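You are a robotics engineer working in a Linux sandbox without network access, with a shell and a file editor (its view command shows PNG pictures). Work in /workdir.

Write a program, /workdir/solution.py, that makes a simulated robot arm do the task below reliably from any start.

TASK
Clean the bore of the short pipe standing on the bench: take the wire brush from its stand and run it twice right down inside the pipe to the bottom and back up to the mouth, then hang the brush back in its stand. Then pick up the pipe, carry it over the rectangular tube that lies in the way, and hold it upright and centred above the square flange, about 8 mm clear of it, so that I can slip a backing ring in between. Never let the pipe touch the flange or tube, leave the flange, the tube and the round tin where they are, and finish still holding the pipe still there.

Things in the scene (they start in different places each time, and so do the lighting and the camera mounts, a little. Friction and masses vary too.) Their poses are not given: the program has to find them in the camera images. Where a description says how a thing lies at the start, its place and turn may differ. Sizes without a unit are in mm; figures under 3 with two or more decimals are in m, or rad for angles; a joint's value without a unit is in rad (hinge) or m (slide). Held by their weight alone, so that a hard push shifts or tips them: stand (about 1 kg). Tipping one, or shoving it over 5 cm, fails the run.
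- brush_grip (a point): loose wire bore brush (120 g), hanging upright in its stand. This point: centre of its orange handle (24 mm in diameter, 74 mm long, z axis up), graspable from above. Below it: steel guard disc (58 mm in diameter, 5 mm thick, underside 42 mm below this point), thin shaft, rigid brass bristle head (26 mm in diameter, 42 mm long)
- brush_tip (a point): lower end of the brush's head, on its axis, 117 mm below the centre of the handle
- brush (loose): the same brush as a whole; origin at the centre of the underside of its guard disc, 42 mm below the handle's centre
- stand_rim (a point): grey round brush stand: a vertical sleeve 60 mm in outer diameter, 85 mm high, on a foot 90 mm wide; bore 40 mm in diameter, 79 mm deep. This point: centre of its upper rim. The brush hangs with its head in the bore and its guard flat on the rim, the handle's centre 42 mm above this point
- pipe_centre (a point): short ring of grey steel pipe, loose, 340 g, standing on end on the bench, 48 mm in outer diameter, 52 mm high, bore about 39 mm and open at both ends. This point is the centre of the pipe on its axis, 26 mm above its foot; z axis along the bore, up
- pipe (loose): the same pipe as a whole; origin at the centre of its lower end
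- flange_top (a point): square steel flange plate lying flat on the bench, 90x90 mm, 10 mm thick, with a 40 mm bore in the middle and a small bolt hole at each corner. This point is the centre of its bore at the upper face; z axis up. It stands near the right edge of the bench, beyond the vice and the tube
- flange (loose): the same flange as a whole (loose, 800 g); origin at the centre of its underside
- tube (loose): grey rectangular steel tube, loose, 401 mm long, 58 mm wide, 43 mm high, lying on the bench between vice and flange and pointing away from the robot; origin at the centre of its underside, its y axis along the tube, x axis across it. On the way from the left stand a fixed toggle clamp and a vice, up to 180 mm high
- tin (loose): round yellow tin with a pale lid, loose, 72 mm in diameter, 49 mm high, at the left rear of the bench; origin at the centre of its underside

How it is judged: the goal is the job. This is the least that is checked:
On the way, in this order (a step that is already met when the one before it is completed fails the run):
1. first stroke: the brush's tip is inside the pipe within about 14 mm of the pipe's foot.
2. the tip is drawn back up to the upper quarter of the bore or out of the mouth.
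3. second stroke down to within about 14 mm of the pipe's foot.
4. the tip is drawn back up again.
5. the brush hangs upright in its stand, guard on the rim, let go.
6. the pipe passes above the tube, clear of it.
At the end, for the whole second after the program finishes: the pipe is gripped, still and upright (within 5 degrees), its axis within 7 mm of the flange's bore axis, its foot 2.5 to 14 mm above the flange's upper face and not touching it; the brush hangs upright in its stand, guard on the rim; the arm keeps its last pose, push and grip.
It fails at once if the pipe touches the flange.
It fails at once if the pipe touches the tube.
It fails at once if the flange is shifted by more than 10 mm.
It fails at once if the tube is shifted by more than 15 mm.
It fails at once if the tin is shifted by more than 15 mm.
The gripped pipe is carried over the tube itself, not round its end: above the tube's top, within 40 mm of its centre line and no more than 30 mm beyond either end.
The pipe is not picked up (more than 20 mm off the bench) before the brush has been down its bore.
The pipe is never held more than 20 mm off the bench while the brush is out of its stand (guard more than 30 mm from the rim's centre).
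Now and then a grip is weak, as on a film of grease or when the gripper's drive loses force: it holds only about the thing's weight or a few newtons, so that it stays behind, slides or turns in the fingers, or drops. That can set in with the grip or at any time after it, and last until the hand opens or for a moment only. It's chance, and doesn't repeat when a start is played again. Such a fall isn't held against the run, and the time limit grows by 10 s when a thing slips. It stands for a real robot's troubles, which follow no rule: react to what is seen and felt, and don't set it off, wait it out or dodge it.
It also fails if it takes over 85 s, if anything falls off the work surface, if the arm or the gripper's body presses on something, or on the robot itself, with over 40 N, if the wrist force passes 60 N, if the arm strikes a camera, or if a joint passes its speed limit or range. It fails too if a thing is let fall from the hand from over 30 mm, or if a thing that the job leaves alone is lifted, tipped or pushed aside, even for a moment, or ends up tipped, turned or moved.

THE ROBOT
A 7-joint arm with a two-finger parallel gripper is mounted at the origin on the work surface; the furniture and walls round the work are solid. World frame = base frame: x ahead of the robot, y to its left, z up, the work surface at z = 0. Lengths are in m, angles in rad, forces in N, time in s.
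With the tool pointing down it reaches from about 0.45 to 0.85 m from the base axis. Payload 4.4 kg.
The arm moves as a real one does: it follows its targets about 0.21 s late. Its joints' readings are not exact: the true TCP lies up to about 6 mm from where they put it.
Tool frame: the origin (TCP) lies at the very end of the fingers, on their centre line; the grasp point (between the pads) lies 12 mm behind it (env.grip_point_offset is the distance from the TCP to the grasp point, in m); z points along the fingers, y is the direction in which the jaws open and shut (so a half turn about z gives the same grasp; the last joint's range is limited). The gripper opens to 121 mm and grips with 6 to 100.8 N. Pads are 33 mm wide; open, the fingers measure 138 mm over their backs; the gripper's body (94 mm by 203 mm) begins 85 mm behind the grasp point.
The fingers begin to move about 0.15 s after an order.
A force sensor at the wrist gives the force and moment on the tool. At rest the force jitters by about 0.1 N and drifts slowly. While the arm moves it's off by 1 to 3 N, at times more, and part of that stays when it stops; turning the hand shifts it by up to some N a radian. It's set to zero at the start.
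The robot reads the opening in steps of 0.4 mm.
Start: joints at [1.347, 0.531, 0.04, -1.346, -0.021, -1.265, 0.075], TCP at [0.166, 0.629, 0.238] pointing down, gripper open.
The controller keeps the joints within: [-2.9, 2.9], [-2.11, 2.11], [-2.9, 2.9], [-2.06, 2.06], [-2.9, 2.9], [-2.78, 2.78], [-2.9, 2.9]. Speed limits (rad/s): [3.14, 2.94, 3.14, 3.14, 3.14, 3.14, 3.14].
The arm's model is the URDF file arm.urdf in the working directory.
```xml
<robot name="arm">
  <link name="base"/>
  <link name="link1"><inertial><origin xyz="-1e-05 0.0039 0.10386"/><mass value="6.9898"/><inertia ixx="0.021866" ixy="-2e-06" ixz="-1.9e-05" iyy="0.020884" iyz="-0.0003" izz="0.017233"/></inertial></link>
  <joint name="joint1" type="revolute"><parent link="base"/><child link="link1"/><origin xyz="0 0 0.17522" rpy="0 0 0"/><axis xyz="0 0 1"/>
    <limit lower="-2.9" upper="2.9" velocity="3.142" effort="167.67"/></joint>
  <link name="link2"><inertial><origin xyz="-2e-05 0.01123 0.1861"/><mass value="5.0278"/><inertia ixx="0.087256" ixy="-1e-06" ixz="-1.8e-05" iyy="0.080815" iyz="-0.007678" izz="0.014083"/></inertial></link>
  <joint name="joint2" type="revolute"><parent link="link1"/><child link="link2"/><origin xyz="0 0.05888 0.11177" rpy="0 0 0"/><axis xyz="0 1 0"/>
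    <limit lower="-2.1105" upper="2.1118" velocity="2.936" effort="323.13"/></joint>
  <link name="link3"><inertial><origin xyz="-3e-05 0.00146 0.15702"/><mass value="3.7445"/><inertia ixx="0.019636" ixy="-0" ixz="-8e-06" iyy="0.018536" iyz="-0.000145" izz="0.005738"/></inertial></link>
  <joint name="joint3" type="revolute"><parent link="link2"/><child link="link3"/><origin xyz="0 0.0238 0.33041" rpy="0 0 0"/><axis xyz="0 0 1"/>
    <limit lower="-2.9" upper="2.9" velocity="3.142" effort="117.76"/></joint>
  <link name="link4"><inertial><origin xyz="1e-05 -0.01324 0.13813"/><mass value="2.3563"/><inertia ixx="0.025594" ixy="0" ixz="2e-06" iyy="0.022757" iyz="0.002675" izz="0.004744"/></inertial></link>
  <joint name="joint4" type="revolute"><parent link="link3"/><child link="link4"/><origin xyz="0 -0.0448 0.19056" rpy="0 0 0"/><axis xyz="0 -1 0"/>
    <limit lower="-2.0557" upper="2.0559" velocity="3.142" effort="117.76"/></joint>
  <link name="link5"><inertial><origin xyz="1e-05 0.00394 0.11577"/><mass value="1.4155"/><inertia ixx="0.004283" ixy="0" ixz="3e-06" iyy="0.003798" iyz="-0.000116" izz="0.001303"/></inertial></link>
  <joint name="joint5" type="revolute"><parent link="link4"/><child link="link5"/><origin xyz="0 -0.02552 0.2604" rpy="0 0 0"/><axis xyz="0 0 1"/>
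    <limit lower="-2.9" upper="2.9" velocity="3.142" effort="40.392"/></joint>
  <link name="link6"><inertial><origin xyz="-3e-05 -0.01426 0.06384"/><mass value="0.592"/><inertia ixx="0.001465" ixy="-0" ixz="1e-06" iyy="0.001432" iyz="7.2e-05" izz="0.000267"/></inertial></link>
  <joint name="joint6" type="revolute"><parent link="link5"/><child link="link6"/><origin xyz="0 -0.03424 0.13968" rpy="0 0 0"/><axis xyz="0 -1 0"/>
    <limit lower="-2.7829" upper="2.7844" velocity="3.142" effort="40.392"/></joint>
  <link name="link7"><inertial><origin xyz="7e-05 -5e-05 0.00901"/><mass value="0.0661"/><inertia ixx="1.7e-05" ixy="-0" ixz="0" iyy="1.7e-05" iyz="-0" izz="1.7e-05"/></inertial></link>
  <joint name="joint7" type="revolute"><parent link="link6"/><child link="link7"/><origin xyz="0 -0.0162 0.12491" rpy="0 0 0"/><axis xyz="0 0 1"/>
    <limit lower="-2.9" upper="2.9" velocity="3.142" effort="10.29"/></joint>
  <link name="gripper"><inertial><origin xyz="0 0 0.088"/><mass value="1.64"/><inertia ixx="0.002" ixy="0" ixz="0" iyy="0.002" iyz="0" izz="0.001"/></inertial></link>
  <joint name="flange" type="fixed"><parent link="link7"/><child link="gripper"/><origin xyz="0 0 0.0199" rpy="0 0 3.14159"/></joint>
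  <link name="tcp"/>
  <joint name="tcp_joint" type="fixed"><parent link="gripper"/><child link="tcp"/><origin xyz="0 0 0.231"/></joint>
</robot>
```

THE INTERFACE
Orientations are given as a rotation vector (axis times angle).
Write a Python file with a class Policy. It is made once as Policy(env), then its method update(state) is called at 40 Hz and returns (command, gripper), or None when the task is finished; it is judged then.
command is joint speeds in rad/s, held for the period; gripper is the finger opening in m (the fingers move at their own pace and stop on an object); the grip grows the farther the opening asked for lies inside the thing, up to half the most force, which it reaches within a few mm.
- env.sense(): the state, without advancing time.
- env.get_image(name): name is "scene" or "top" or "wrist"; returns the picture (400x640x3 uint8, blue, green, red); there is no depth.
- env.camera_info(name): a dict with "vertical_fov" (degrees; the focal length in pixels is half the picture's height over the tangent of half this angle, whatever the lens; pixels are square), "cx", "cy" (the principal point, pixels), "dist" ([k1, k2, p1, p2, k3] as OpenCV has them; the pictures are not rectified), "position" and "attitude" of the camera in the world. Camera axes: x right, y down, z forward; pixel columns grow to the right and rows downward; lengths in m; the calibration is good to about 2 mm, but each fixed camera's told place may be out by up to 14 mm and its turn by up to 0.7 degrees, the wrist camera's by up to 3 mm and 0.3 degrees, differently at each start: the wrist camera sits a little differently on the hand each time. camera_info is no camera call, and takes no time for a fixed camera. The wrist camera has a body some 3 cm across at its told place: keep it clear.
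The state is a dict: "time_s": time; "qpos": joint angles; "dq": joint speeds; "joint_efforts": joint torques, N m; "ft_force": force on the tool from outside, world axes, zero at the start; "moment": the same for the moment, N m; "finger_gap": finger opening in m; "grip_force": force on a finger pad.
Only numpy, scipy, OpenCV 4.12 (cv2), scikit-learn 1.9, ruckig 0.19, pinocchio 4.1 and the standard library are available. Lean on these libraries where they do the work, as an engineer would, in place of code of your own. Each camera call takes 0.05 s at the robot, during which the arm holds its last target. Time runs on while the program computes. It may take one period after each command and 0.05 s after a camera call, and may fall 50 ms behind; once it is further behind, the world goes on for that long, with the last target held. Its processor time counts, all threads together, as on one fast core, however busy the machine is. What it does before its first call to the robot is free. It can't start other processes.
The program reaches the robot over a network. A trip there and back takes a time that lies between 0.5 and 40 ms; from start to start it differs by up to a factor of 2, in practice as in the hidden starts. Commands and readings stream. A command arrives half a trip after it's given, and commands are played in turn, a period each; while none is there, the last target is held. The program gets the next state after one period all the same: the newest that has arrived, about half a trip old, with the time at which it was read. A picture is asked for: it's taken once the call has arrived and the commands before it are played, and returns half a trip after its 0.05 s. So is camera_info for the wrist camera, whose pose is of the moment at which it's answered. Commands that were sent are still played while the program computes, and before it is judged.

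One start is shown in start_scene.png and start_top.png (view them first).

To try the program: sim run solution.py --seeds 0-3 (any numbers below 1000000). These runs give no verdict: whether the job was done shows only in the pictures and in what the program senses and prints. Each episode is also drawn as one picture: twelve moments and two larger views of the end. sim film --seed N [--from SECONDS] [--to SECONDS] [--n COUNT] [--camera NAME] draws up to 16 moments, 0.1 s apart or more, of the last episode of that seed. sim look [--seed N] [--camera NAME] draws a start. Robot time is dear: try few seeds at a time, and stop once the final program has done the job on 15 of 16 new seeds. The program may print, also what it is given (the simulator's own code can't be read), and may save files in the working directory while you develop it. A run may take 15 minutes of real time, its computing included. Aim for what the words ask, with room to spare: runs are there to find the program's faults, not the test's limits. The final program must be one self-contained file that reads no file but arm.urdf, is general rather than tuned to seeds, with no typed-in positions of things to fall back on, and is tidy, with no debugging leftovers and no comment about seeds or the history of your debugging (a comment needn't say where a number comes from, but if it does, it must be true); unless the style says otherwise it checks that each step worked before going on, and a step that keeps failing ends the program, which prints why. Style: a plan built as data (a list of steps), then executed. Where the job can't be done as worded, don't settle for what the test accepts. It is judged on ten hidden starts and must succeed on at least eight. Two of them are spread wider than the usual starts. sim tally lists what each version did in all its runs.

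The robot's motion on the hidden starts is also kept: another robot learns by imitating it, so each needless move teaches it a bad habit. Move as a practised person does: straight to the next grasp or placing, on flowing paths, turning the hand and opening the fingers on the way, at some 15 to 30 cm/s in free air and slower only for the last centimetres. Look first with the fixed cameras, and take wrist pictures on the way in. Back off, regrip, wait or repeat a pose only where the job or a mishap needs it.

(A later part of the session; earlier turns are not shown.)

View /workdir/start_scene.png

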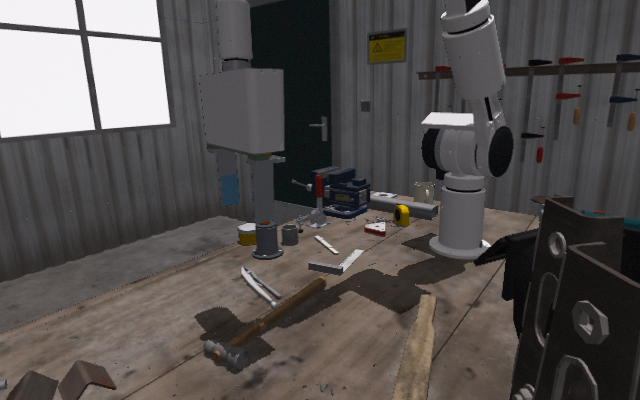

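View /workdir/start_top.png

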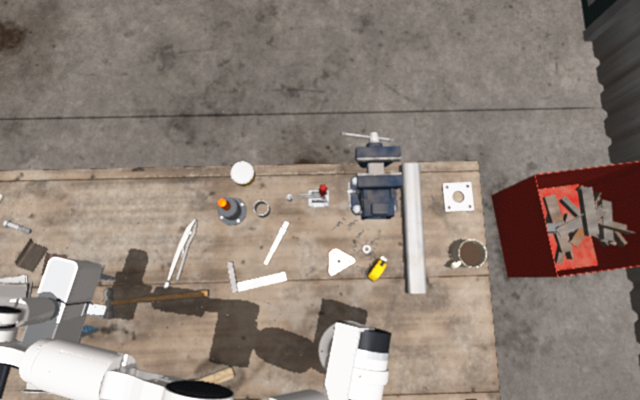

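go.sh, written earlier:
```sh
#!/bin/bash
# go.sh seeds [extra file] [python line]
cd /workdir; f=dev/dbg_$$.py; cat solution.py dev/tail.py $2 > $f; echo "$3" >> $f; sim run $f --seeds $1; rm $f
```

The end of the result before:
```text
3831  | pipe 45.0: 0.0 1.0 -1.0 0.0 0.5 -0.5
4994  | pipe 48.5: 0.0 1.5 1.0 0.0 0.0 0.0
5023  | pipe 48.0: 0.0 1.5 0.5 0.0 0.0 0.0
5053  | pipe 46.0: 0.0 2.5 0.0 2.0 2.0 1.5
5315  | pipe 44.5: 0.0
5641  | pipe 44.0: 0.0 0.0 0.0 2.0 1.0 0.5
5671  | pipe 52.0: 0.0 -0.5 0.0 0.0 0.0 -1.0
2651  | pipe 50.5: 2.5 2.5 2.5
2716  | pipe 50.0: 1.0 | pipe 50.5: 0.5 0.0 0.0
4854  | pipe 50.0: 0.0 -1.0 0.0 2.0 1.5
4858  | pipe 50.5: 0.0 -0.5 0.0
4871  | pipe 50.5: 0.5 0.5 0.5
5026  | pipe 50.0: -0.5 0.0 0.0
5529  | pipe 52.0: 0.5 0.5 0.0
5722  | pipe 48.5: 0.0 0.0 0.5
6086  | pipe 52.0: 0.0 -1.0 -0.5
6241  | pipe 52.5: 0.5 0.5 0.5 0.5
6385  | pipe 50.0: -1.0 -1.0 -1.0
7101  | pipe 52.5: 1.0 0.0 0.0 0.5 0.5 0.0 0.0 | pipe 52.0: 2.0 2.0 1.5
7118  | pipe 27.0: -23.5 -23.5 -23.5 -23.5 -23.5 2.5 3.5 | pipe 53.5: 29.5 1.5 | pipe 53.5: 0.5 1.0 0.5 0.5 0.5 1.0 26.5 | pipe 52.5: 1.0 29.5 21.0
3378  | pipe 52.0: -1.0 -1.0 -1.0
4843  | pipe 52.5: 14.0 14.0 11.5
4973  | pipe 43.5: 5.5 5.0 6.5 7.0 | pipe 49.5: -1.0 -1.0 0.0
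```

```bash
cd /workdir; cat solution.py
```

```bash
cd /workdir/dev; cat t8.py t11.py fuzz.py go.sh tail.py injt.py; ls logs
```

```text
"""Brush out a pipe, hang the brush up again and hold the pipe just above a flange.

The top camera gives rough places, and wrist pictures taken on the way refine them. The job itself is PLAN, at the
end of this file. Every step checks its outcome; after a mishap the steps in RECOVERIES restore what it needs.
"""
from collections import Counter, deque
from dataclasses import dataclass
from typing import Callable

import cv2
import numpy as np
import pinocchio as pin
import ruckig
from scipy.optimize import least_squares
from scipy.signal import find_peaks
from scipy.spatial.transform import Rotation
from scipy.stats import trim_mean

cv2.setNumThreads(1)

# Things (m). Heights are above the bench. The brush's origin is the point of the bench under it as it hangs.
HANDLE_RADIUS, HANDLE_FOOT, HANDLE_TOP = 0.012, 0.090, 0.164
GUARD_RADIUS, TIP_HEIGHT = 0.029, 0.010
STAND_RADIUS, STAND_HEIGHT = 0.030, 0.085
PIPE_RADIUS, BORE_RADIUS, PIPE_HEIGHT = 0.024, 0.0195, 0.052
FLANGE_HALF, FLANGE_BORE, FLANGE_HEIGHT = 0.045, 0.020, 0.010
TUBE_LENGTH, TUBE_WIDTH, TUBE_HEIGHT = 0.401, 0.058, 0.043
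TIN_RADIUS, TIN_HEIGHT = 0.036, 0.049
CLAMP_ARM, CLAMP_ARM_HEIGHT, TALLEST = 0.106, 0.060, 0.180

# Hand (m, tool frame). The body has a bracket on the side away from the camera.
PAD_HALF, FINGER_THICKNESS, FINGER_LENGTH = 0.0165, 0.0085, 0.097
BODY_OUTLINE = np.array([[0.040, 0.102], [-0.040, 0.102], [-0.068, 0.030],
                         [-0.068, -0.030], [-0.040, -0.102], [0.040, -0.102]])
BODY_SIGHT_EDGE = 0.021     # the wrist camera sees past the body only on its own side of this x

# The job (m).
BRUSH_GRIP_HEIGHT, BRUSH_OPENING = 0.112, 0.056
PIPE_GRIP_HEIGHT, PIPE_OPENING = 0.022, 0.068
WIDE_OPENING, FULL_SQUEEZE = 0.118, 0.008
STROKE_BOTTOM, STROKE_TOP = 0.003, PIPE_HEIGHT
RING_GAP, SLIDE_LIMIT = 0.008, 0.004
VANTAGE_HEIGHT = 0.23

# Motion (m, s, N).
DT = 0.025
TRAVEL_SPEED, LIFT_SPEED, STROKE_SPEED, CREEP_SPEED, FEEL_SPEED = 0.28, 0.22, 0.10, 0.05, 0.015
PICTURE_AGE = 0.053         # how much older a picture is than the state that follows it
SETTLING_ERROR = 0.0012     # how far above its target the arm comes to rest after going down
CONTACT_FORCE = 7.0


class Mishap(Exception):
    """A step did not have the effect it should have had."""


def require(condition, complaint):
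    if not condition:
        raise Mishap(complaint)


def direction(angle):
    return np.stack([np.cos(angle), np.sin(angle)], -1)


def bearing(vector):
    return np.arctan2(vector[1], vector[0])


def wrap(angle):
    return (angle + np.pi) % (2 * np.pi) - np.pi


def distance(a, b):
    return float(np.linalg.norm(np.asarray(a)[:2] - np.asarray(b)[:2]))


def frame(xy, z=0.0, yaw=0.0):
    return pin.SE3(pin.utils.rotate("z", float(yaw)), np.array([xy[0], xy[1], z], float))


def leaning(angles, height):
    """A turn by a horizontal rotation vector about the point at a height on the z axis."""
    pivot = frame([0, 0], height)
    return pivot * pin.SE3(pin.exp3(np.array([angles[0], angles[1], 0.0])), np.zeros(3)) * pivot.inverse()


def transform(pose, points):
    return points @ pose.rotation.T + pose.translation


# ---------------------------------------------------------------------------- arm

class Profile:
    """Jerk-limited motion of a few coordinates towards a goal that may change at any time."""

    def __init__(self, position, speed, acceleration):
        self.generator = ruckig.Ruckig(len(position), DT)
        self.input = ruckig.InputParameter(len(position))
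        self.output = ruckig.OutputParameter(len(position))
        self.input.max_acceleration = acceleration
        self.input.max_jerk = [10 * a for a in acceleration]
        self.input.synchronization = ruckig.Synchronization.Phase
        self.speed = np.array(speed, float)
        self.reset(position)

    def reset(self, position):
        self.position, self.goal = np.array(position, float), np.array(position, float)
        self.input.current_position = list(position)
        self.input.current_velocity = self.input.current_acceleration = [0.0] * len(position)
        self.input.target_velocity = [0.0] * len(position)

    def brake(self):
        velocity = np.array(self.input.current_velocity)
        self.goal = self.position + velocity * (np.abs(velocity) / (2 * np.array(self.input.max_acceleration)) + 0.07)
        self.input.target_velocity = [0.0] * len(velocity)

    def advance(self):
        self.input.target_position, self.input.max_velocity = list(self.goal), list(self.speed)
        self.generator.update(self.input, self.output)
        self.output.pass_to_input(self.input)
        self.position = np.array(self.output.new_position)


class Arm:
    """Steers the TCP by x, y, z and yaw (where the camera's side faces), with the tool pointing down."""

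    ELBOW_SWING, ELBOW_BEND_LIMIT, JOINT_SPEED, WRIST_RANGE = -0.45, -1.98, 2.4, 2.3

    def __init__(self, env):
        self.model = pin.buildModelFromUrdf("arm.urdf")
        self.data = self.model.createData()
        self.tcp_frame = self.model.getFrameId("tcp")
        self.history = deque(maxlen=40)
        self.observe(env.sense())
        self.q, self.opening = np.array(self.state["qpos"]), self.state["finger_gap"]
        x, y, z = self.tcp.translation
        self.across = Profile([x, y], [TRAVEL_SPEED] * 2, [0.8] * 2)
        self.turn = Profile([bearing(self.tcp.rotation[:, 0])], [1.3], [3.5])
        self.upward = Profile([z], [LIFT_SPEED], [0.9])

    def observe(self, state):
        self.state, self.time = state, state["time_s"]
        self.tcp = self.forward(state["qpos"])
        if not self.history or self.time > self.history[-1]["time_s"]:
            self.history.append(state)

    def forward(self, q):
        pin.framesForwardKinematics(self.model, self.data, np.asarray(q))
        return self.data.oMf[self.tcp_frame].copy()

    def tcp_at(self, time):
        times = [state["time_s"] for state in self.history]
        joints = np.array([state["qpos"] for state in self.history])
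        return self.forward([np.interp(time, times, joint) for joint in joints.T])

    def recent(self, reading, count):
        return [state[reading] for state in list(self.history)[-count:]]

    def force(self):
        return np.mean(self.recent("ft_force", 2), 0)

    @staticmethod
    def attitude(yaw):
        return pin.utils.rotate("z", float(yaw)) @ np.diag([1.0, -1.0, -1.0])

    @property
    def yaw(self):
        return self.turn.position[0]

    @property
    def height(self):
        return self.upward.position[0]

    def yaw_choices(self, xy):
        """The yaws that the last joint allows above a place."""
        return bearing(xy) - 0.2 + np.linspace(-self.WRIST_RANGE, self.WRIST_RANGE, 93)

    def head_for(self, xy, yaw=None):
        """Go straight to a place, and be done with the turning well before getting there."""
        way = np.abs(xy - self.across.position) + 1e-9
        length = np.linalg.norm(way)
        if distance(xy, self.across.goal) > 0.04:
            self.across.speed[:] = TRAVEL_SPEED * way.max() / length
        if yaw not in (None, self.turn.goal[0]):
            self.turn.speed[0] = np.clip(abs(yaw - self.yaw) / (0.6 * length / TRAVEL_SPEED), 0.4, 1.5)
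            self.turn.goal = np.array([yaw])
        self.across.goal = np.array(xy)

    def rise_to(self, z, speed=LIFT_SPEED, end_velocity=0.0):
        self.upward.goal, self.upward.speed = np.array([z]), np.array([speed])
        self.upward.input.target_velocity = [end_velocity]

    def still_to_go(self):
        """What is left of the commanded sideways move, with a turn counted as a length."""
        return distance(self.across.goal, self.across.position) + 0.04 * abs(self.turn.goal[0] - self.yaw)

    def speed(self):
        return np.linalg.norm(self.tcp.translation - self.tcp_at(self.time - 2 * DT).translation) / (2 * DT)

    def brake(self):
        """Come to rest, and end a lift at once so that a loose thing stays low."""
        for profile in (self.across, self.turn, self.upward):
            profile.brake()
        if self.upward.goal[0] > self.height:
            self.upward.reset([min(self.height, self.tcp.translation[2] + 0.006)])

    def recoil(self):
        """Pull the target back to just above where the lagging arm really is."""
        self.across.reset(self.tcp.translation[:2])
        self.turn.brake()
        self.upward.reset([self.tcp.translation[2] + 0.002])

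    def joint_speeds(self):
        for profile in (self.across, self.turn, self.upward):
            profile.advance()
        goal = pin.SE3(self.attitude(self.yaw), np.r_[self.across.position, self.height])
        q = self.q.copy()
        # Swinging the elbow out lets the arm work nearer to its base.
        cramped = np.clip((self.ELBOW_BEND_LIMIT - q[3]) * 30, 0.0, 1.5)
        q[2] += DT * (np.clip(2 * (self.ELBOW_SWING - q[2]), -0.35, 0.1) - cramped)
        others = [0, 1, 3, 4, 5, 6]
        for _ in range(3):
            error = pin.log6(self.forward(q).actInv(goal)).vector
            jacobian = pin.computeFrameJacobian(self.model, self.data, q, self.tcp_frame, pin.LOCAL)[:, others]
            q[others] += np.linalg.solve(jacobian.T @ jacobian + 1e-5 * np.eye(6), jacobian.T @ error)
            q = np.clip(q, self.model.lowerPositionLimit + 0.02, self.model.upperPositionLimit - 0.02)
        speeds = (q - self.q) / DT
        speeds /= max(1.0, np.abs(speeds).max() / self.JOINT_SPEED)
        self.q = self.q + speeds * DT
        return speeds


# ------------------------------------------------------------------------- vision

STEEL, ORANGE = 0.06, -0.30     # least step in tint from the background to a clear edge


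class View:
    """A picture and the pose it was taken from."""

    def __init__(self, image, info, pose=None):
        self.image, self.pose = image, pose or self.told_pose(info)
        self.focal = image.shape[0] / 2 / np.tan(np.radians(info["vertical_fov"]) / 2)
        self.centre, self.k1 = np.array([info["cx"], info["cy"]]), info["dist"][0]
        blue, _, self.red = cv2.split(cv2.GaussianBlur(image.astype(np.float32), (0, 0), 0.6))
        # Shadows hardly change the tint: wood is negative, steel about zero, orange near -1.
        self.tint = (blue - self.red) / (blue + self.red + 10)
        self.light = cv2.log(blue + 10)
        self.clear = np.ones(image.shape[:2], np.float32)

    @staticmethod
    def told_pose(info):
        return pin.SE3(Rotation.from_rotvec(info["attitude"]).as_matrix(), np.array(info["position"], float))

    def project(self, points):
        local = (points - self.pose.translation) @ self.pose.rotation
        ideal = local[..., :2] / local[..., 2:]
        return ideal * (1 + self.k1 * (ideal ** 2).sum(-1, keepdims=True)) * self.focal + self.centre

    def sample(self, layer, pixels, border=cv2.BORDER_REPLICATE):
        flat = pixels.reshape(len(pixels), -1, 2).astype(np.float32)
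        values = cv2.remap(layer, flat, None, cv2.INTER_LINEAR, borderMode=border)
        return values.reshape(pixels.shape[:-1] + layer.shape[2:])

    def sees(self, pixels):
        return self.sample(self.clear, pixels, cv2.BORDER_CONSTANT) > 0.99

    def hide(self, points):
        """Mark what lies behind the convex hull of some points as out of sight."""
        hull = cv2.convexHull(self.project(points).round().astype(np.int32))
        cv2.fillConvexPoly(self.clear, hull, 0)
        cv2.polylines(self.clear, [hull], True, 0, 7)

    def contrast(self, inner, outer, tint_step):
        """How well pairs of pixels straddle an edge (1 is clear)."""
        return (self.sample(self.tint, inner) - self.sample(self.tint, outer)) / tint_step

    def edges(self, pixels, normals, reach, tint_step):
        """Offset and contrast of the clearest edge along each normal."""
        steps = np.arange(-reach, reach + 0.01, 0.5)
        line = pixels[:, None] + steps[:, None] * normals[:, None]
        contrast = self.contrast(line - normals[:, None], line + normals[:, None], tint_step)
        near = np.abs(np.arange(len(steps)) - contrast.argmax(1)[:, None]) <= 3
        weight = near * np.maximum(contrast - 0.5 * contrast.max(1, keepdims=True), 0) + 1e-12
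        return (weight * steps).sum(1) / weight.sum(1), contrast.max(1)


class WristView(View):
    """A wrist picture, with the hand's own body and fingers marked as out of sight."""

    def __init__(self, image, info, mount, tcp, gap, speed):
        super().__init__(image, info, tcp * mount)
        self.tcp, self.gap, self.speed = tcp, gap, speed
        edge = self.project(tcp.act(np.array([BODY_SIGHT_EDGE, 0.0, -FINGER_LENGTH])))
        self.clear[int(edge[1]) - 5:] = 0
        for side in (-1, 1):
            box = np.meshgrid([-PAD_HALF, PAD_HALF], side * (gap / 2 + np.array([0, FINGER_THICKNESS])), [0, -FINGER_LENGTH])
            self.hide(transform(tcp, np.stack(box, -1).reshape(-1, 3)))

    def jaw_offset(self):
        """How far along the jaws' axis the pads appear from where they are: the camera's own error."""
        offsets = []
        for side in (-1, 1):
            tip = transform(self.tcp, np.c_[np.linspace(-0.010, 0.010, 9), np.full(9, side * self.gap / 2), np.zeros(9)])
            pixels = self.project(tip)
            inward = self.project(tip - side * 1e-3 * self.tcp.rotation[:, 1]) - pixels
            scale = np.linalg.norm(inward, axis=1)
            offset, _ = self.edges(pixels, inward / scale[:, None], 9, STEEL)
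            offsets.append(-side * 1e-3 * np.median(offset / scale))
        return float(np.mean(offsets))


@dataclass
class Shape:
    """Upright walls, as points on their plan with outward normals."""
    xy: np.ndarray
    normal: np.ndarray
    low: float
    high: float
    tint_step: float = STEEL
    bore: float = 0.0

    def corners(self):
        return np.vstack([np.c_[self.xy, np.full(len(self.xy), z)] for z in (self.low, self.high)])

    def silhouette(self, eye):
        """Points of the silhouette and their normals: the foot of walls that face the eye, else the top."""
        facing = ((eye[:2] - self.xy) * self.normal).sum(1) > 0
        points = np.c_[self.xy, np.where(facing, self.low, self.high)]
        other_end = np.where(facing, self.high, self.low)
        through = eye[:2] + (self.xy - eye[:2]) * ((other_end - eye[2]) / (points[:, 2] - eye[2]))[:, None]
        inner = np.linalg.norm(self.xy, axis=1) < self.bore + 1e-4
        keep = ~inner | (np.linalg.norm(through, axis=1) < self.bore - 0.002)
        return points[keep], np.c_[self.normal, np.zeros(len(points))][keep]


CIRCLE = direction(np.linspace(0, 2 * np.pi, 48, endpoint=False))
SIDES = np.repeat(direction(np.arange(4) * np.pi / 2), 12, 0)
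SQUARE = SIDES + SIDES[:, ::-1] * [-1, 1] * np.tile(np.linspace(-0.9, 0.9, 12), 4)[:, None]
HANDLE = Shape(HANDLE_RADIUS * CIRCLE, CIRCLE, HANDLE_FOOT, HANDLE_TOP, ORANGE)
GUARD = Shape(GUARD_RADIUS * CIRCLE, CIRCLE, STAND_HEIGHT, HANDLE_FOOT)
PIPE = Shape(np.vstack([PIPE_RADIUS * CIRCLE, BORE_RADIUS * CIRCLE]), np.vstack([CIRCLE, -CIRCLE]),
< truncated lines 344-816 >
...> 0.35))
        self.pipe = Estimate(PIPE, frame(top.pipe((top.y > self.clamp[1]) & ~top.near(self.rough_stand, 0.05))))
        self.brush = self.stand = Estimate(HANDLE, frame(self.rough_stand))
        yield

    def grasp_brush(self):
        arm, brush = self.arm, self.brush
        arm.opening = WIDE_OPENING if brush.leans else BRUSH_OPENING
        look = lambda: self.glance(brush, self.pipe) if self.brush_hangs else None
        gate = HANDLE_TOP + 0.012
        yield from self.swing(brush, self.brush_yaw(), max(arm.height, gate), gate, gate, 0.15,
                              [(lambda: self.left_to(brush) < 0.22 and self.in_sight(brush), look)])
        yield from self.make_sure_of(brush, "brush", gate)
        yield from self.open_fingers(arm.opening)
        z = brush.pose.translation[2] + BRUSH_GRIP_HEIGHT
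        arrived = yield from self.lower(brush, z, z + 0.025, 0.12, 0.012, [(self.below(gate - 0.003), look)])
        require(arrived, "the fingers ran into something at the brush")
        if brush.leans:
            brush.pose = frame(self.pipe.xy, -TIP_HEIGHT)
            arm.head_for(brush.xy)
        yield from self.close_on(BrushGrip, brush)
        self.brush_hangs = False

    def bring_brush_to(self, target, rim, cues=(), spare=0.0):
        """Carry the brush's tip to just above a rim, over the stand's on the way."""
        in_bore = self.left_to(target) < 0.02 and self.below(rim - 0.003 - TIP_HEIGHT)()
        if in_bore or distance(self.arm.tcp.translation, self.hand_over(target.xy)) < 0.004:
            return
        gate = rim + 0.010 + spare - TIP_HEIGHT
        top = STAND_HEIGHT + 0.018 + spare - TIP_HEIGHT
        reach = np.clip(self.left_to(target) - 0.06, 0.02, 0.08)
        yield from self.swing(target, None, top, top - 0.015, gate, reach, cues)

    def bring_brush_to_pipe(self):
        pipe = self.pipe
        if self.left_to(pipe) < 0.02:
            yield from self.stroke_up(STROKE_TOP)
        lifted = lambda: not self.below(STAND_HEIGHT - 0.025)() and self.left_to(pipe) < 0.12
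        yield from self.bring_brush_to(pipe, PIPE_HEIGHT, [(lifted, lambda: self.glance(pipe))])
        require(pipe.sighted, "the wrist camera does not show the pipe")

    def stroke_down(self):
        arrived = yield from self.lower(self.pipe, STROKE_BOTTOM - TIP_HEIGHT, STAND_HEIGHT, STROKE_SPEED, 0.003)
        require(arrived, "the brush does not go down the bore")
        self.glance()

    def stroke_up(self, towards):
        """Draw the tip up to the mouth, heading for the height `towards`."""
        self.arm.rise_to(self.hand_height(towards - TIP_HEIGHT), STROKE_SPEED)
        yield from self.until(lambda: not self.below(PIPE_HEIGHT - 0.005 - TIP_HEIGHT)(), 3.0, "the brush does not come up")

    def hang_brush(self):
        stand = self.stand
        yield from self.bring_brush_to(stand, STAND_HEIGHT, [(lambda: self.left_to(stand) < 0.12, self.glance)])
        arrived = yield from self.lower(stand, 0.0, 0.008, CREEP_SPEED, 0.002)
        require(arrived or self.below(0.008)(), "the brush does not go down into its stand")
        yield from self.let_go(PIPE_OPENING)

    def leave_brush(self):
        """Draw the hand up off the handle, and see on the way that the brush hangs in its stand."""
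        self.arm.rise_to(HANDLE_TOP + 0.022)
        yield from self.until(lambda: not self.below(HANDLE_TOP - 0.025)(), 3.0, "the arm does not rise")
        self.brush_hangs = self.sees_brush_hanging(self.picture())
        require(self.brush_hangs, "the brush does not hang in its stand")

    def grasp_pipe(self):
        arm, pipe = self.arm, self.pipe
        arm.opening, self.last_held_at = PIPE_OPENING, pipe.xy
        pipe.weight *= 0.1      # the brush may have nudged it
        gate = TALLEST - FINGER_LENGTH
        if self.left_to(pipe) > 0.008:
            top = gate if self.left_to(pipe) < 0.03 else max(arm.height, HANDLE_TOP + 0.022)
            reach = np.clip(self.left_to(pipe) - 0.07, 0.012, 0.12) if self.left_to(self.stand) < 0.02 else 0.012
            yield from self.swing(pipe, self.pipe_yaw(), top, top - 0.012, gate, reach)
        yield from self.make_sure_of(pipe, "pipe", gate)
        arrived = yield from self.lower(pipe, PIPE_GRIP_HEIGHT, PIPE_GRIP_HEIGHT + 0.02, 0.10, 0.010,
                                        [(lambda: self.left_to(pipe) < 0.02, lambda: self.glance(pipe))])
        require(arrived, "the fingers ran into something at the pipe")
        yield from self.close_on(PipeGrip, pipe)

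    def carry_pipe(self):
        arm, start, error = self.arm, self.pipe.xy, self.top_camera_error()
        flange = self.flange = Estimate(FLANGE, frame(error) * self.rough_flange)
        tube, axis, normal = self.tube_centre + error, self.tube_axis, self.tube_axis[::-1] * [1, -1]
        crossing = start + (flange.xy - start) * ((tube - start) @ normal) / ((flange.xy - start) @ normal)
        via = tube + axis * np.clip((crossing - tube) @ axis, 0.04 - TUBE_LENGTH / 2, TUBE_LENGTH / 2 - 0.04)
        yaw = np.clip(arm.yaw + bearing(flange.xy) - bearing(start), bearing(normal) - 0.45, bearing(normal) + 0.45)
        # Set off while still rising, as early as the nearest tall thing ahead allows.
        top = TALLEST + 0.025
        ahead = (via - start) / distance(via, start)
        free = start[1] - (self.clamp + error)[1] - 0.06
        if (self.stand.xy - start) @ ahead > -0.02:
            free = min(free, distance(self.stand.xy, start) - 0.07)
        leave = np.clip(top - 0.03 - free * LIFT_SPEED / TRAVEL_SPEED, 0.09, top - 0.02)
        gate = TUBE_HEIGHT + 0.02
        yield from self.swing(flange, yaw, top, leave, gate, abs((flange.xy - tube) @ normal),
                              [(lambda: self.left_to(flange) < 0.19, lambda: self.glance(flange))], via)
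        yield from self.make_sure_of(flange, "flange", gate)

    def hold_above_flange(self):
        arm, flange, z = self.arm, self.flange, FLANGE_HEIGHT + RING_GAP
        arrived = yield from self.lower(flange, z, z + 0.012, CREEP_SPEED, 0.002,
                                        [(self.below(z + 0.07), lambda: self.glance(flange))])
        require(arrived, "the pipe ran into something above the flange")
        for _ in range(3):
            arm.head_for(self.hand_over(flange.xy))
            yield from self.until(lambda: arm.speed() < 0.004 and arm.still_to_go() < 1e-4,
                                  2.5, "the arm does not come to rest")
            self.glance(flange)
            if np.linalg.norm((arm.tcp * self.held.pose).translation - [*flange.xy, z]) < 0.003:
                return
        raise Mishap("the pipe does not come to rest centred above the flange")

    # Steps after a mishap

    def sees_brush_hanging(self, view):
        pose, share = locate(view, HANDLE, self.stand.pose, 0.012)
        if share < 0.4 or distance(pose.translation, self.stand.xy) > 0.010:
            return False
        self.brush = Estimate(HANDLE, pose, sighted=True)
        return True

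    def take_stock(self):
        """Come to rest, feel whether the thing is still in the fingers, and see how it sits there."""
        self.putting_down = True
        yield from self.until(lambda: self.arm.state["grip_force"] > 0.5 and self.arm.speed() < 0.05,
                              1.5, "the fingers feel nothing")
        self.glance()

    def feel_down(self, target, rest):
        """Lower a thing that may have slid until it meets its support, then let it go."""
        grip = self.held
        near = rest + grip.slide_doubt
        if (yield from self.lower(target, near, near + 0.015, CREEP_SPEED, 0.004)):
            self.glance()
            yield from self.lower(target, rest - grip.slide, np.inf, FEEL_SPEED, 0.001)
        require(self.below(near + 0.005)(), f"the {grip.name} cannot be put down")
        yield from self.let_go(grip.opening)

    def put_brush_down(self):
        """Stand a brush that is not held well in the pipe, if it is at the bore, or else hang it up."""
        yield from self.take_stock()
        in_bore = self.left_to(self.pipe) < 0.02 and (self.below(PIPE_HEIGHT - 0.008 - TIP_HEIGHT)() or self.grip_is_weak())
        target, rim, rest = (self.pipe, PIPE_HEIGHT, -TIP_HEIGHT) if in_bore else (self.stand, STAND_HEIGHT, 0.0)
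        yield from self.bring_brush_to(target, rim, spare=0.010)
        yield from self.feel_down(target, rest)

    def sees_brush_in_pipe(self, view):
        pose, share = locate_leaning_brush(view, self.pipe.xy)
        up = pose.rotation[:, 2]
        if share < 0.6 or up[2] < np.cos(0.5):
            return False
        between_top_and_pipe = np.r_[self.pipe.xy + 0.05 * up[:2], -TIP_HEIGHT]
        self.brush = Estimate(HANDLE, pin.SE3(pose.rotation, between_top_and_pipe), sighted=True)
        return True

    def find_brush(self):
        """Look for the brush from where the hand is, then from above the stand and the pipe."""
        self.arm.opening = BRUSH_OPENING
        yield from self.come_up(max(self.arm.height, HANDLE_TOP + 0.03))
        if not self.stand.sighted:
            return
        for place in (None, self.stand.xy, self.pipe.xy):
            view = self.picture() if place is None else (yield from self.look_from_above(place))
            self.brush_hangs = self.sees_brush_hanging(view)
            if self.brush_hangs:
                self.pipe = Estimate(PIPE, self.pipe.pose)      # it may have been knocked: look for it afresh
            if self.brush_hangs or self.sees_brush_in_pipe(view):
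                return
        raise Mishap("the brush has fallen over, outside its stand and the pipe")

    def put_pipe_down(self):
        """Stand a pipe that is not held well back where it was picked up."""
        yield from self.take_stock()
        if self.left_to(self.pipe) > 0.008:
            top = TALLEST + 0.035
            yield from self.swing(self.pipe, self.pipe_yaw(), top, top - 0.02, top - 0.03, 0.02)
        yield from self.feel_down(self.pipe, 0.0)

    def find_pipe(self):
        """Look for the pipe where it stood, or else round the place where it left the hand."""
        self.arm.opening = PIPE_OPENING
        pipe = Estimate(PIPE, self.pipe.pose)
        if self.left_to(pipe) < 0.03:
            yield from self.open_fingers(PIPE_OPENING)
            self.glance(pipe)
        if not pipe.sighted:
            view = yield from self.look_from_above(self.last_held_at)
            maps = Overhead(view)
            pipe = Estimate(PIPE, frame(maps.pipe(maps.map(view.clear, PIPE_HEIGHT) > 0.99)))
            require(pipe.update(view), "the pipe does not stand on the bench near where it fell")
            require(pipe.xy[1] > self.clamp[1] + 0.06, "the pipe has fallen where the hand cannot get round it")
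        self.pipe = pipe

    def look_from_above(self, xy):
        """A still picture from high up, with a place in plain view ahead of the fingers."""
        yaw = bearing(xy)
        vantage = Estimate(None, frame(xy - 0.07 * direction(yaw)))
        yield from self.swing(vantage, yaw, VANTAGE_HEIGHT, TALLEST + 0.01, VANTAGE_HEIGHT, 0.1)
        yield from self.come_up(VANTAGE_HEIGHT)
        return self.picture()


# --------------------------------------------------------------------------- plan

@dataclass(frozen=True)
class Step:
    """A skill to run. After a mishap, the steps of RECOVERIES[recovery] are run and it is tried again."""
    name: str
    skill: Callable
    recovery: str = ""
    args: tuple = ()
    unless: Callable = lambda job: False
    tries: int = 4


def empty_handed(job):
    return job.held is None


def brush_hangs(job):
    return job.brush_hangs


GRASP_BRUSH = Step("grasp the brush", Job.grasp_brush, "free brush")
BRING_BRUSH = Step("bring the brush to the pipe", Job.bring_brush_to_pipe, "regrip brush")
HANG_BRUSH = Step("hang the brush up", Job.hang_brush, "regrip brush to hang it", unless=brush_hangs)
GRASP_PIPE = Step("grasp the pipe", Job.grasp_pipe, "free pipe")
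CARRY_PIPE = Step("carry the pipe over the tube", Job.carry_pipe, "regrip pipe")

PLAN = [
    Step("survey the bench", Job.survey),
    GRASP_BRUSH,
    BRING_BRUSH,
    Step("first stroke down", Job.stroke_down, "brush back to pipe"),
    Step("first stroke up", Job.stroke_up, "brush back to pipe", (STROKE_TOP,)),
    Step("second stroke down", Job.stroke_down, "brush back to pipe"),
    Step("second stroke up", Job.stroke_up, "brush back to pipe", (STAND_HEIGHT + 0.018,)),
    HANG_BRUSH,
    Step("leave the brush hanging", Job.leave_brush, "hang brush again", unless=brush_hangs),
    GRASP_PIPE,
    CARRY_PIPE,
    Step("hold the pipe above the flange", Job.hold_above_flange, "pipe back to flange"),
]

FREE_BRUSH = [Step("put the brush down", Job.put_brush_down, unless=empty_handed),
              Step("find the brush", Job.find_brush, tries=2)]
FREE_PIPE = [Step("put the pipe down", Job.put_pipe_down, unless=empty_handed),
             Step("find the pipe", Job.find_pipe, tries=2)]
GRASP_STRAY_BRUSH = Step("grasp the stray brush", Job.grasp_brush, "free brush", unless=brush_hangs)

RECOVERIES = {
    "": [],
    "free brush": FREE_BRUSH,
    "regrip brush": [*FREE_BRUSH, GRASP_BRUSH],
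    "brush back to pipe": [*FREE_BRUSH, GRASP_BRUSH, BRING_BRUSH],
    "regrip brush to hang it": [*FREE_BRUSH, GRASP_STRAY_BRUSH],
    "hang brush again": [*FREE_BRUSH, GRASP_STRAY_BRUSH, HANG_BRUSH],
    "free pipe": FREE_PIPE,
    "regrip pipe": [*FREE_PIPE, GRASP_PIPE],
    "pipe back to flange": [*FREE_PIPE, GRASP_PIPE, CARRY_PIPE],
}


class Policy:
    def __init__(self, env):
        self.arm = Arm(env)
        self.job = Job(env, self.arm)
        self.execution = self.execute(PLAN)

    def execute(self, plan):
        """Run the steps in turn, yielding once a control period."""
        agenda, failures = deque(plan), Counter()
        while agenda:
            step = agenda.popleft()
            if step.unless(self.job):
                continue
            try:
                for _ in step.skill(self.job, *step.args):
                    yield True
                    self.job.watch_grip()
            except Mishap as mishap:
                self.arm.brake()
                failures[step.name] += 1
                if failures[step.name] == step.tries:
                    print(f"Giving up: '{step.name}' failed {step.tries} times, last because {mishap}.")
                    yield from [True] * round(0.5 / DT)
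                    return
                print(f"{self.arm.time:.1f} s, '{step.name}': {mishap}; recovering.")
                agenda.extendleft(reversed([*RECOVERIES[step.recovery], step]))
        print(f"Done after {self.arm.time:.1f} s.")

    def update(self, state):
        self.arm.observe(state)
        if not next(self.execution, False):
            return None
        return self.arm.joint_speeds(), self.arm.opening
```

```text
import sys,time; sys.path.insert(0,'/workdir')
from k import *
import solution as S
for fn in sorted(glob.glob('logs/*'))[int(sys.argv[1]):]:
    L=pickle.load(open(fn,'rb')); g=None; P=L['pics']; out=''
    for i,p in enumerate(P):
        tcp=pin.SE3(p['tcp']); v=S.WristView(p['im'],L['infos']['wrist'],tcp.inverse()*pin.SE3(p['pose']),tcp,p['gap'],0)
        if not p['held']:
            g=None
            if i+1<len(P) and P[i+1]['held'] and p['gap']<.05:
                n,T=P[i+1]['held']; T=T.copy(); T[:3,:3]=np.diag([1,-1,-1]); T[2,3]=tcp.translation[2] if n=='pipe' else T[2,3]
                g=(S.PipeGrip if n=='pipe' else S.BrushGrip)(pin.SE3(T),v); out+=f' | {n} {g.first_mark*1e3:.1f}:'
            continue
        if g is None: g=(S.PipeGrip if p['held'][0]=='pipe' else S.BrushGrip)(pin.SE3(p['held'][1]),v); out+=f' | {g.name} {g.first_mark*1e3:.1f}:'
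        out+=f" {(g.first_mark-g.mark(v))*1e3:.1f}"
    print(fn[-8:-4],out)
import sys; sys.path.insert(0,'/workdir')
from k import *
import solution as S
np.set_printoptions(linewidth=250)
rows=[]
for fn in sorted(glob.glob('logs/*')):
    L=pickle.load(open(fn,'rb')); P=L['pics']; im=np.full((130,380,3),255,np.uint8); n=0
    for i,p in enumerate(P):
        h=p['held'] or (i+1<len(P) and p['gap']<.05 and P[i+1]['held'])
        if not h or h[0]!='pipe': continue
        tcp=pin.SE3(p['tcp']); v=S.WristView(p['im'],L['infos']['wrist'],tcp.inverse()*pin.SE3(p['pose']),tcp,p['gap'],0)
        if n==0 or not p['held']: T=h[1].copy(); g=S.PipeGrip(pin.SE3(T),v)
        H=np.arange(.018,.064,.0005); l=g.along_side(v,v.light,H); r=np.sort(np.minimum(l[12:]-l[:-12],.6),1)[:,3:-3].mean(1)
        cv2.polylines(im,[np.c_[(H[6:-6]-.018)*8000,100-r*160].astype(np.int32)],False,(0,0,255) if not p['held'] else (0,0,0)); n+=1
    cv2.line(im,(0,100),(380,100),(200,200,0)); cv2.line(im,(0,95),(380,95),(200,200,0)); cv2.putText(im,fn[-8:-4],(3,14),0,.5,(0,0,0))
    if n: rows.append(im)
while len(rows)%5: rows.append(rows[0]*0)
cv2.imwrite('/tmp/a.png',np.vstack([np.hstack(rows[i:i+5]) for i in range(0,len(rows),5)]))
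import sys,os; sys.path.insert(0,'/workdir'); os.chdir('/workdir')
import numpy as np, solution as S, pinocchio as pin, cv2, io, contextlib, types
from multiprocessing import Pool
def run(seed):
    r=np.random.default_rng(seed)
    while True:
        st,pp,tin=[np.array([r.uniform(.30,.57),r.uniform(.14,.65)]) for _ in range(3)]
        if min(S.distance(st,pp)-.09,S.distance(pp,tin)-.082,S.distance(st,tin)-.09,np.hypot(*pp)-.44,np.hypot(*st)-.44,.85-np.hypot(*pp),.85-np.hypot(*st),S.distance(pp,(.463,.17))-.06,S.distance(st,(.463,.17))-.08,S.distance(pp,(.463,.064))-.115,st[1]-.2)>0: break
    fl=np.array([r.uniform(.36,.54),r.uniform(-.41,-.33)]); ang=r.uniform(-.3,.2); tc=np.array([r.uniform(.3,.4),-.235]); err=r.uniform(-.02,.02,2)
    q0=np.array([1.347,0.531,0.04,-1.346,-0.021,-1.265,0.075]); E=types.SimpleNamespace(q=q0.copy(),t=0,gap=.121,f=0.)
    sense=lambda:dict(time_s=E.t,qpos=E.q.copy(),ft_force=np.zeros(3),finger_gap=E.gap,grip_force=E.f)
    def survey(j):
        j.mount=pin.SE3(np.array([[0,-.979,-.2036],[1,0,0],[0,-.2036,.979]]),np.array([.067,-.012,-.211]))
        j.rough_stand,j.tin,j.rough_flange=st+err,tin+err,S.frame(fl+err); j.tube_centre,j.tube_axis=tc+err,S.direction(ang); j.clamp=np.array([.463,.064])+err
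        j.pipe=S.Estimate(S.PIPE,S.frame(pp+err)); j.brush=j.stand=S.Estimate(S.HANDLE,S.frame(st+err)); yield
    def upd(e,v):
        e.pose=S.frame({id(S.PIPE):pp,id(S.HANDLE):st,id(S.FLANGE):fl}[id(e.shape)]); e.weight=1; return True
    S.Estimate.update=upd; S.Job.picture=lambda j:types.SimpleNamespace(tcp=j.arm.tcp,hide=lambda p:0); S.Job.sees_brush_hanging=lambda j,v:True
    S.BrushGrip.band=lambda g,v:.15; S.PipeGrip.fit=lambda g,*a,**k:(np.zeros(2),.5)
    S.PLAN[0]=S.Step('survey',survey); out=io.StringIO()
    with contextlib.redirect_stdout(out):
        P=S.Policy(types.SimpleNamespace(sense=sense)); tg=[q0.copy()]*4; M=dict(ik=0,q=0,v=0,q3=0,clr=1,cross=1,held=1)
        while (c:=P.update(sense())) is not None:
            tg.append(tg[-1]+c[0]*.025); E.q+=(tg[-4]-E.q)*.19; E.t+=.025; a=P.arm; T=a.tcp; p=T.translation
            w=.024 if p[2]>.09 and not isinstance(P.job.held,S.PipeGrip) else .048
            E.gap+=np.clip(max(c[1],w)-E.gap,-.004,.004); E.f=20.*(E.gap<w+1e-4)
            M['ik']=max(M['ik'],np.linalg.norm(a.forward(a.q).translation-np.r_[a.across.position,a.height])); M['q']=max(M['q'],abs(a.q[6])); M['v']=max(M['v'],abs(c[0]).max()); M['q3']=min(M['q3'],a.q[2])
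            h=P.job.held; half=E.gap/2+.0085; fg=np.array([[.0165,half],[-.0165,half],[-.0165,-half],[.0165,-half]],np.float32)
            obs=[(tin,.036,.049),(np.array([.463,.064]),.012,.175),(np.array([.46,.17]),.012,.05),(st,.03,.09)]+[(np.array([x,y]),.03,.18) for x in (.43,.48,.53,.58) for y in (-.04,-.09,-.14)]
            if not isinstance(h,S.BrushGrip) and S.distance(p,st)>.012: obs.append((st,.012,.164))
            for pl,rad,hh in obs:
                loc=tuple((pl-p[:2])@T.rotation[:2,:2])
                for poly,z in ((fg,p[2]),(S.BODY_OUTLINE.astype(np.float32),p[2]+.097)): M['clr']=min(M['clr'],max(-cv2.pointPolygonTest(poly,loc,True)-rad,z-hh))
                if h:
                    o=(T*h.pose).translation; R,z=(.013,o[2]+.01) if h.name=='brush' else (.024,o[2])
                    if h.name=='brush' and pl is st: 
                        d=S.distance(o,pl); M['held']=min(M['held'],max(d-.043,.007-d,z-.085))
                    else: M['held']=min(M['held'],max(S.distance(o,pl)-R-rad,z-hh))
            if h and h.name=='brush':
                o=(T*h.pose).translation; d=S.distance(o,pp); M['held']=min(M['held'],max(d-.037,.0065-d,o[2]+.01-.052))
            if h and h.name=='pipe':
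                o=(T*h.pose).translation; n=(o[:2]-tc)@S.direction(ang+np.pi/2)
                if abs(n)<.02: M['cross']=min(M['cross'],.2-abs((o[:2]-tc)@S.direction(ang)))
                M['held']=min(M['held'],max(abs(n)-.053,o[2]-.043))
    return seed,M,out.getvalue(),E.t,st,pp,fl
if __name__=='__main__':
    R=Pool(4).map(run,range(240))
    for k,f in (('ik',max),('q',max),('v',max),('q3',min),('clr',min),('cross',min),('held',min)):
        b=f(R,key=lambda r:r[1][k]); print(k,np.round(sorted([r[1][k] for r in R],reverse=f is max)[:6],4),b[0],b[4:])
    print('time',np.percentile([r[3] for r in R],[0,50,100])); print([(r[0],r[2]) for r in R if not r[2].startswith('Done')])
#!/bin/bash
# go.sh seeds [extra file] [python line]
cd /workdir; f=dev/dbg_$$.py; cat solution.py dev/tail.py $2 > $f; echo "$3" >> $f; sim run $f --seeds $1; rm $f


import pickle as _pk, time as _time, os as _os
_Base = Policy
class Policy(_Base):
    @property
    def step(s):
        f=s.execution.gi_frame
        if f is not None: s._step=f.f_locals['step']
        return s._step
    def __init__(s, env):
        s.log=[]; s.pics=[]; s.last=None
        outer=s
        class Env:
            def sense(e): return env.sense()
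            def camera_info(e,n):
                i=env.camera_info(n); outer.infos[n]=i; return i
            def get_image(e,n):
                im=env.get_image(n); outer.other.append((n,outer.arm.time,im)) if n!='wrist' else None; return im
        s.infos={}; s.other=[]
        super().__init__(Env())
        pic=s.job.picture
        def picture():
            v=pic(); h=s.job.held
            s.pics.append(dict(t=s.arm.time,step=s.step.name,im=v.image,pose=v.pose.homogeneous.copy(),tcp=v.tcp.homogeneous.copy(),speed=v.speed,gap=s.arm.state['finger_gap'],held=h and (h.name,h.pose.homogeneous.copy())))
            return v
        s.job.picture=picture
        global locate
        loc=locate
        def locate(v,sh,p,*a):
            r=loc(v,sh,p,*a); n=[k for k,x in globals().items() if x is sh][0]
            if VERBOSE: print(f'   {s.arm.time:.2f} {n} {np.round(r[0].translation[:2]*1e3,1)} share {r[1]:.2f} v {v.speed:.2f}')
            return r
    def update(s,st):
        r=super().update(st)
        if s.step is not s.last:
            s.last=s.step; print(f"{st['time_s']:.2f} {s.step.name}")
        a=s.arm
        s.log.append(dict(st,step=s.step.name,tcp=a.tcp.translation.copy(),cmd=np.r_[a.across.position,a.height],opening=a.opening))
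        if r is not None: r=inject(s,st,r)
        if r is None:
            name='/workdir/dev/logs/%d.pkl'%int(_time.time()*10)
            _pk.dump(dict(log=s.log,pics=s.pics,infos=s.infos,other=s.other),open(name,'wb')); print(name)
        return r
VERBOSE=True
def inject(s,st,r): return r
VERBOSE=False
_t0={}; _left={}
def inject(s,st,r):
    _t0.setdefault(s.step.name,st['time_s'])
    for k,(step,delay,ticks,extra) in enumerate(INJ):
        if k not in _left and step in _t0 and st['time_s']>=_t0[step]+delay and s.job.held:
            _left[k]=[ticks,s.job.held.width+extra]; print(f'  INJECT {st["time_s"]:.2f}')
        if k in _left and _left[k][0]>0:
            _left[k][0]-=1; return r[0],_left[k][1]
    return r
def touchdown(job):
    arm=job.arm
    for _ in range(12): yield
    z0=arm.tcp.translation[2]; f0=arm.force(); arm.rise_to(z0-0.016,0.008); t=arm.time
    while arm.force()[2]-f0[2]<2.0 and arm.time<t+2.5: yield
    print(f'TRUE GAP {(z0-arm.tcp.translation[2])*1e3:.1f} mm; moment {arm.state["moment"]}')
    arm.rise_to(z0,0.05)
    for _ in range(12): yield
PLAN.append(Step('dev touchdown',touchdown))
17992173831.pkl
17992174994.pkl
17992175023.pkl
17992175053.pkl
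17992175315.pkl
17992175641.pkl
17992175671.pkl
17992182307.pkl
17992182651.pkl
17992182716.pkl
17992182729.pkl
17992184854.pkl
17992184858.pkl
17992184871.pkl
17992185026.pkl
17992185396.pkl
17992185529.pkl
17992185722.pkl
17992186086.pkl
17992186241.pkl
17992186385.pkl
17992187101.pkl
17992187118.pkl
17992202820.pkl
17992203282.pkl
17992203378.pkl
17992204843.pkl
17992204973.pkl
```

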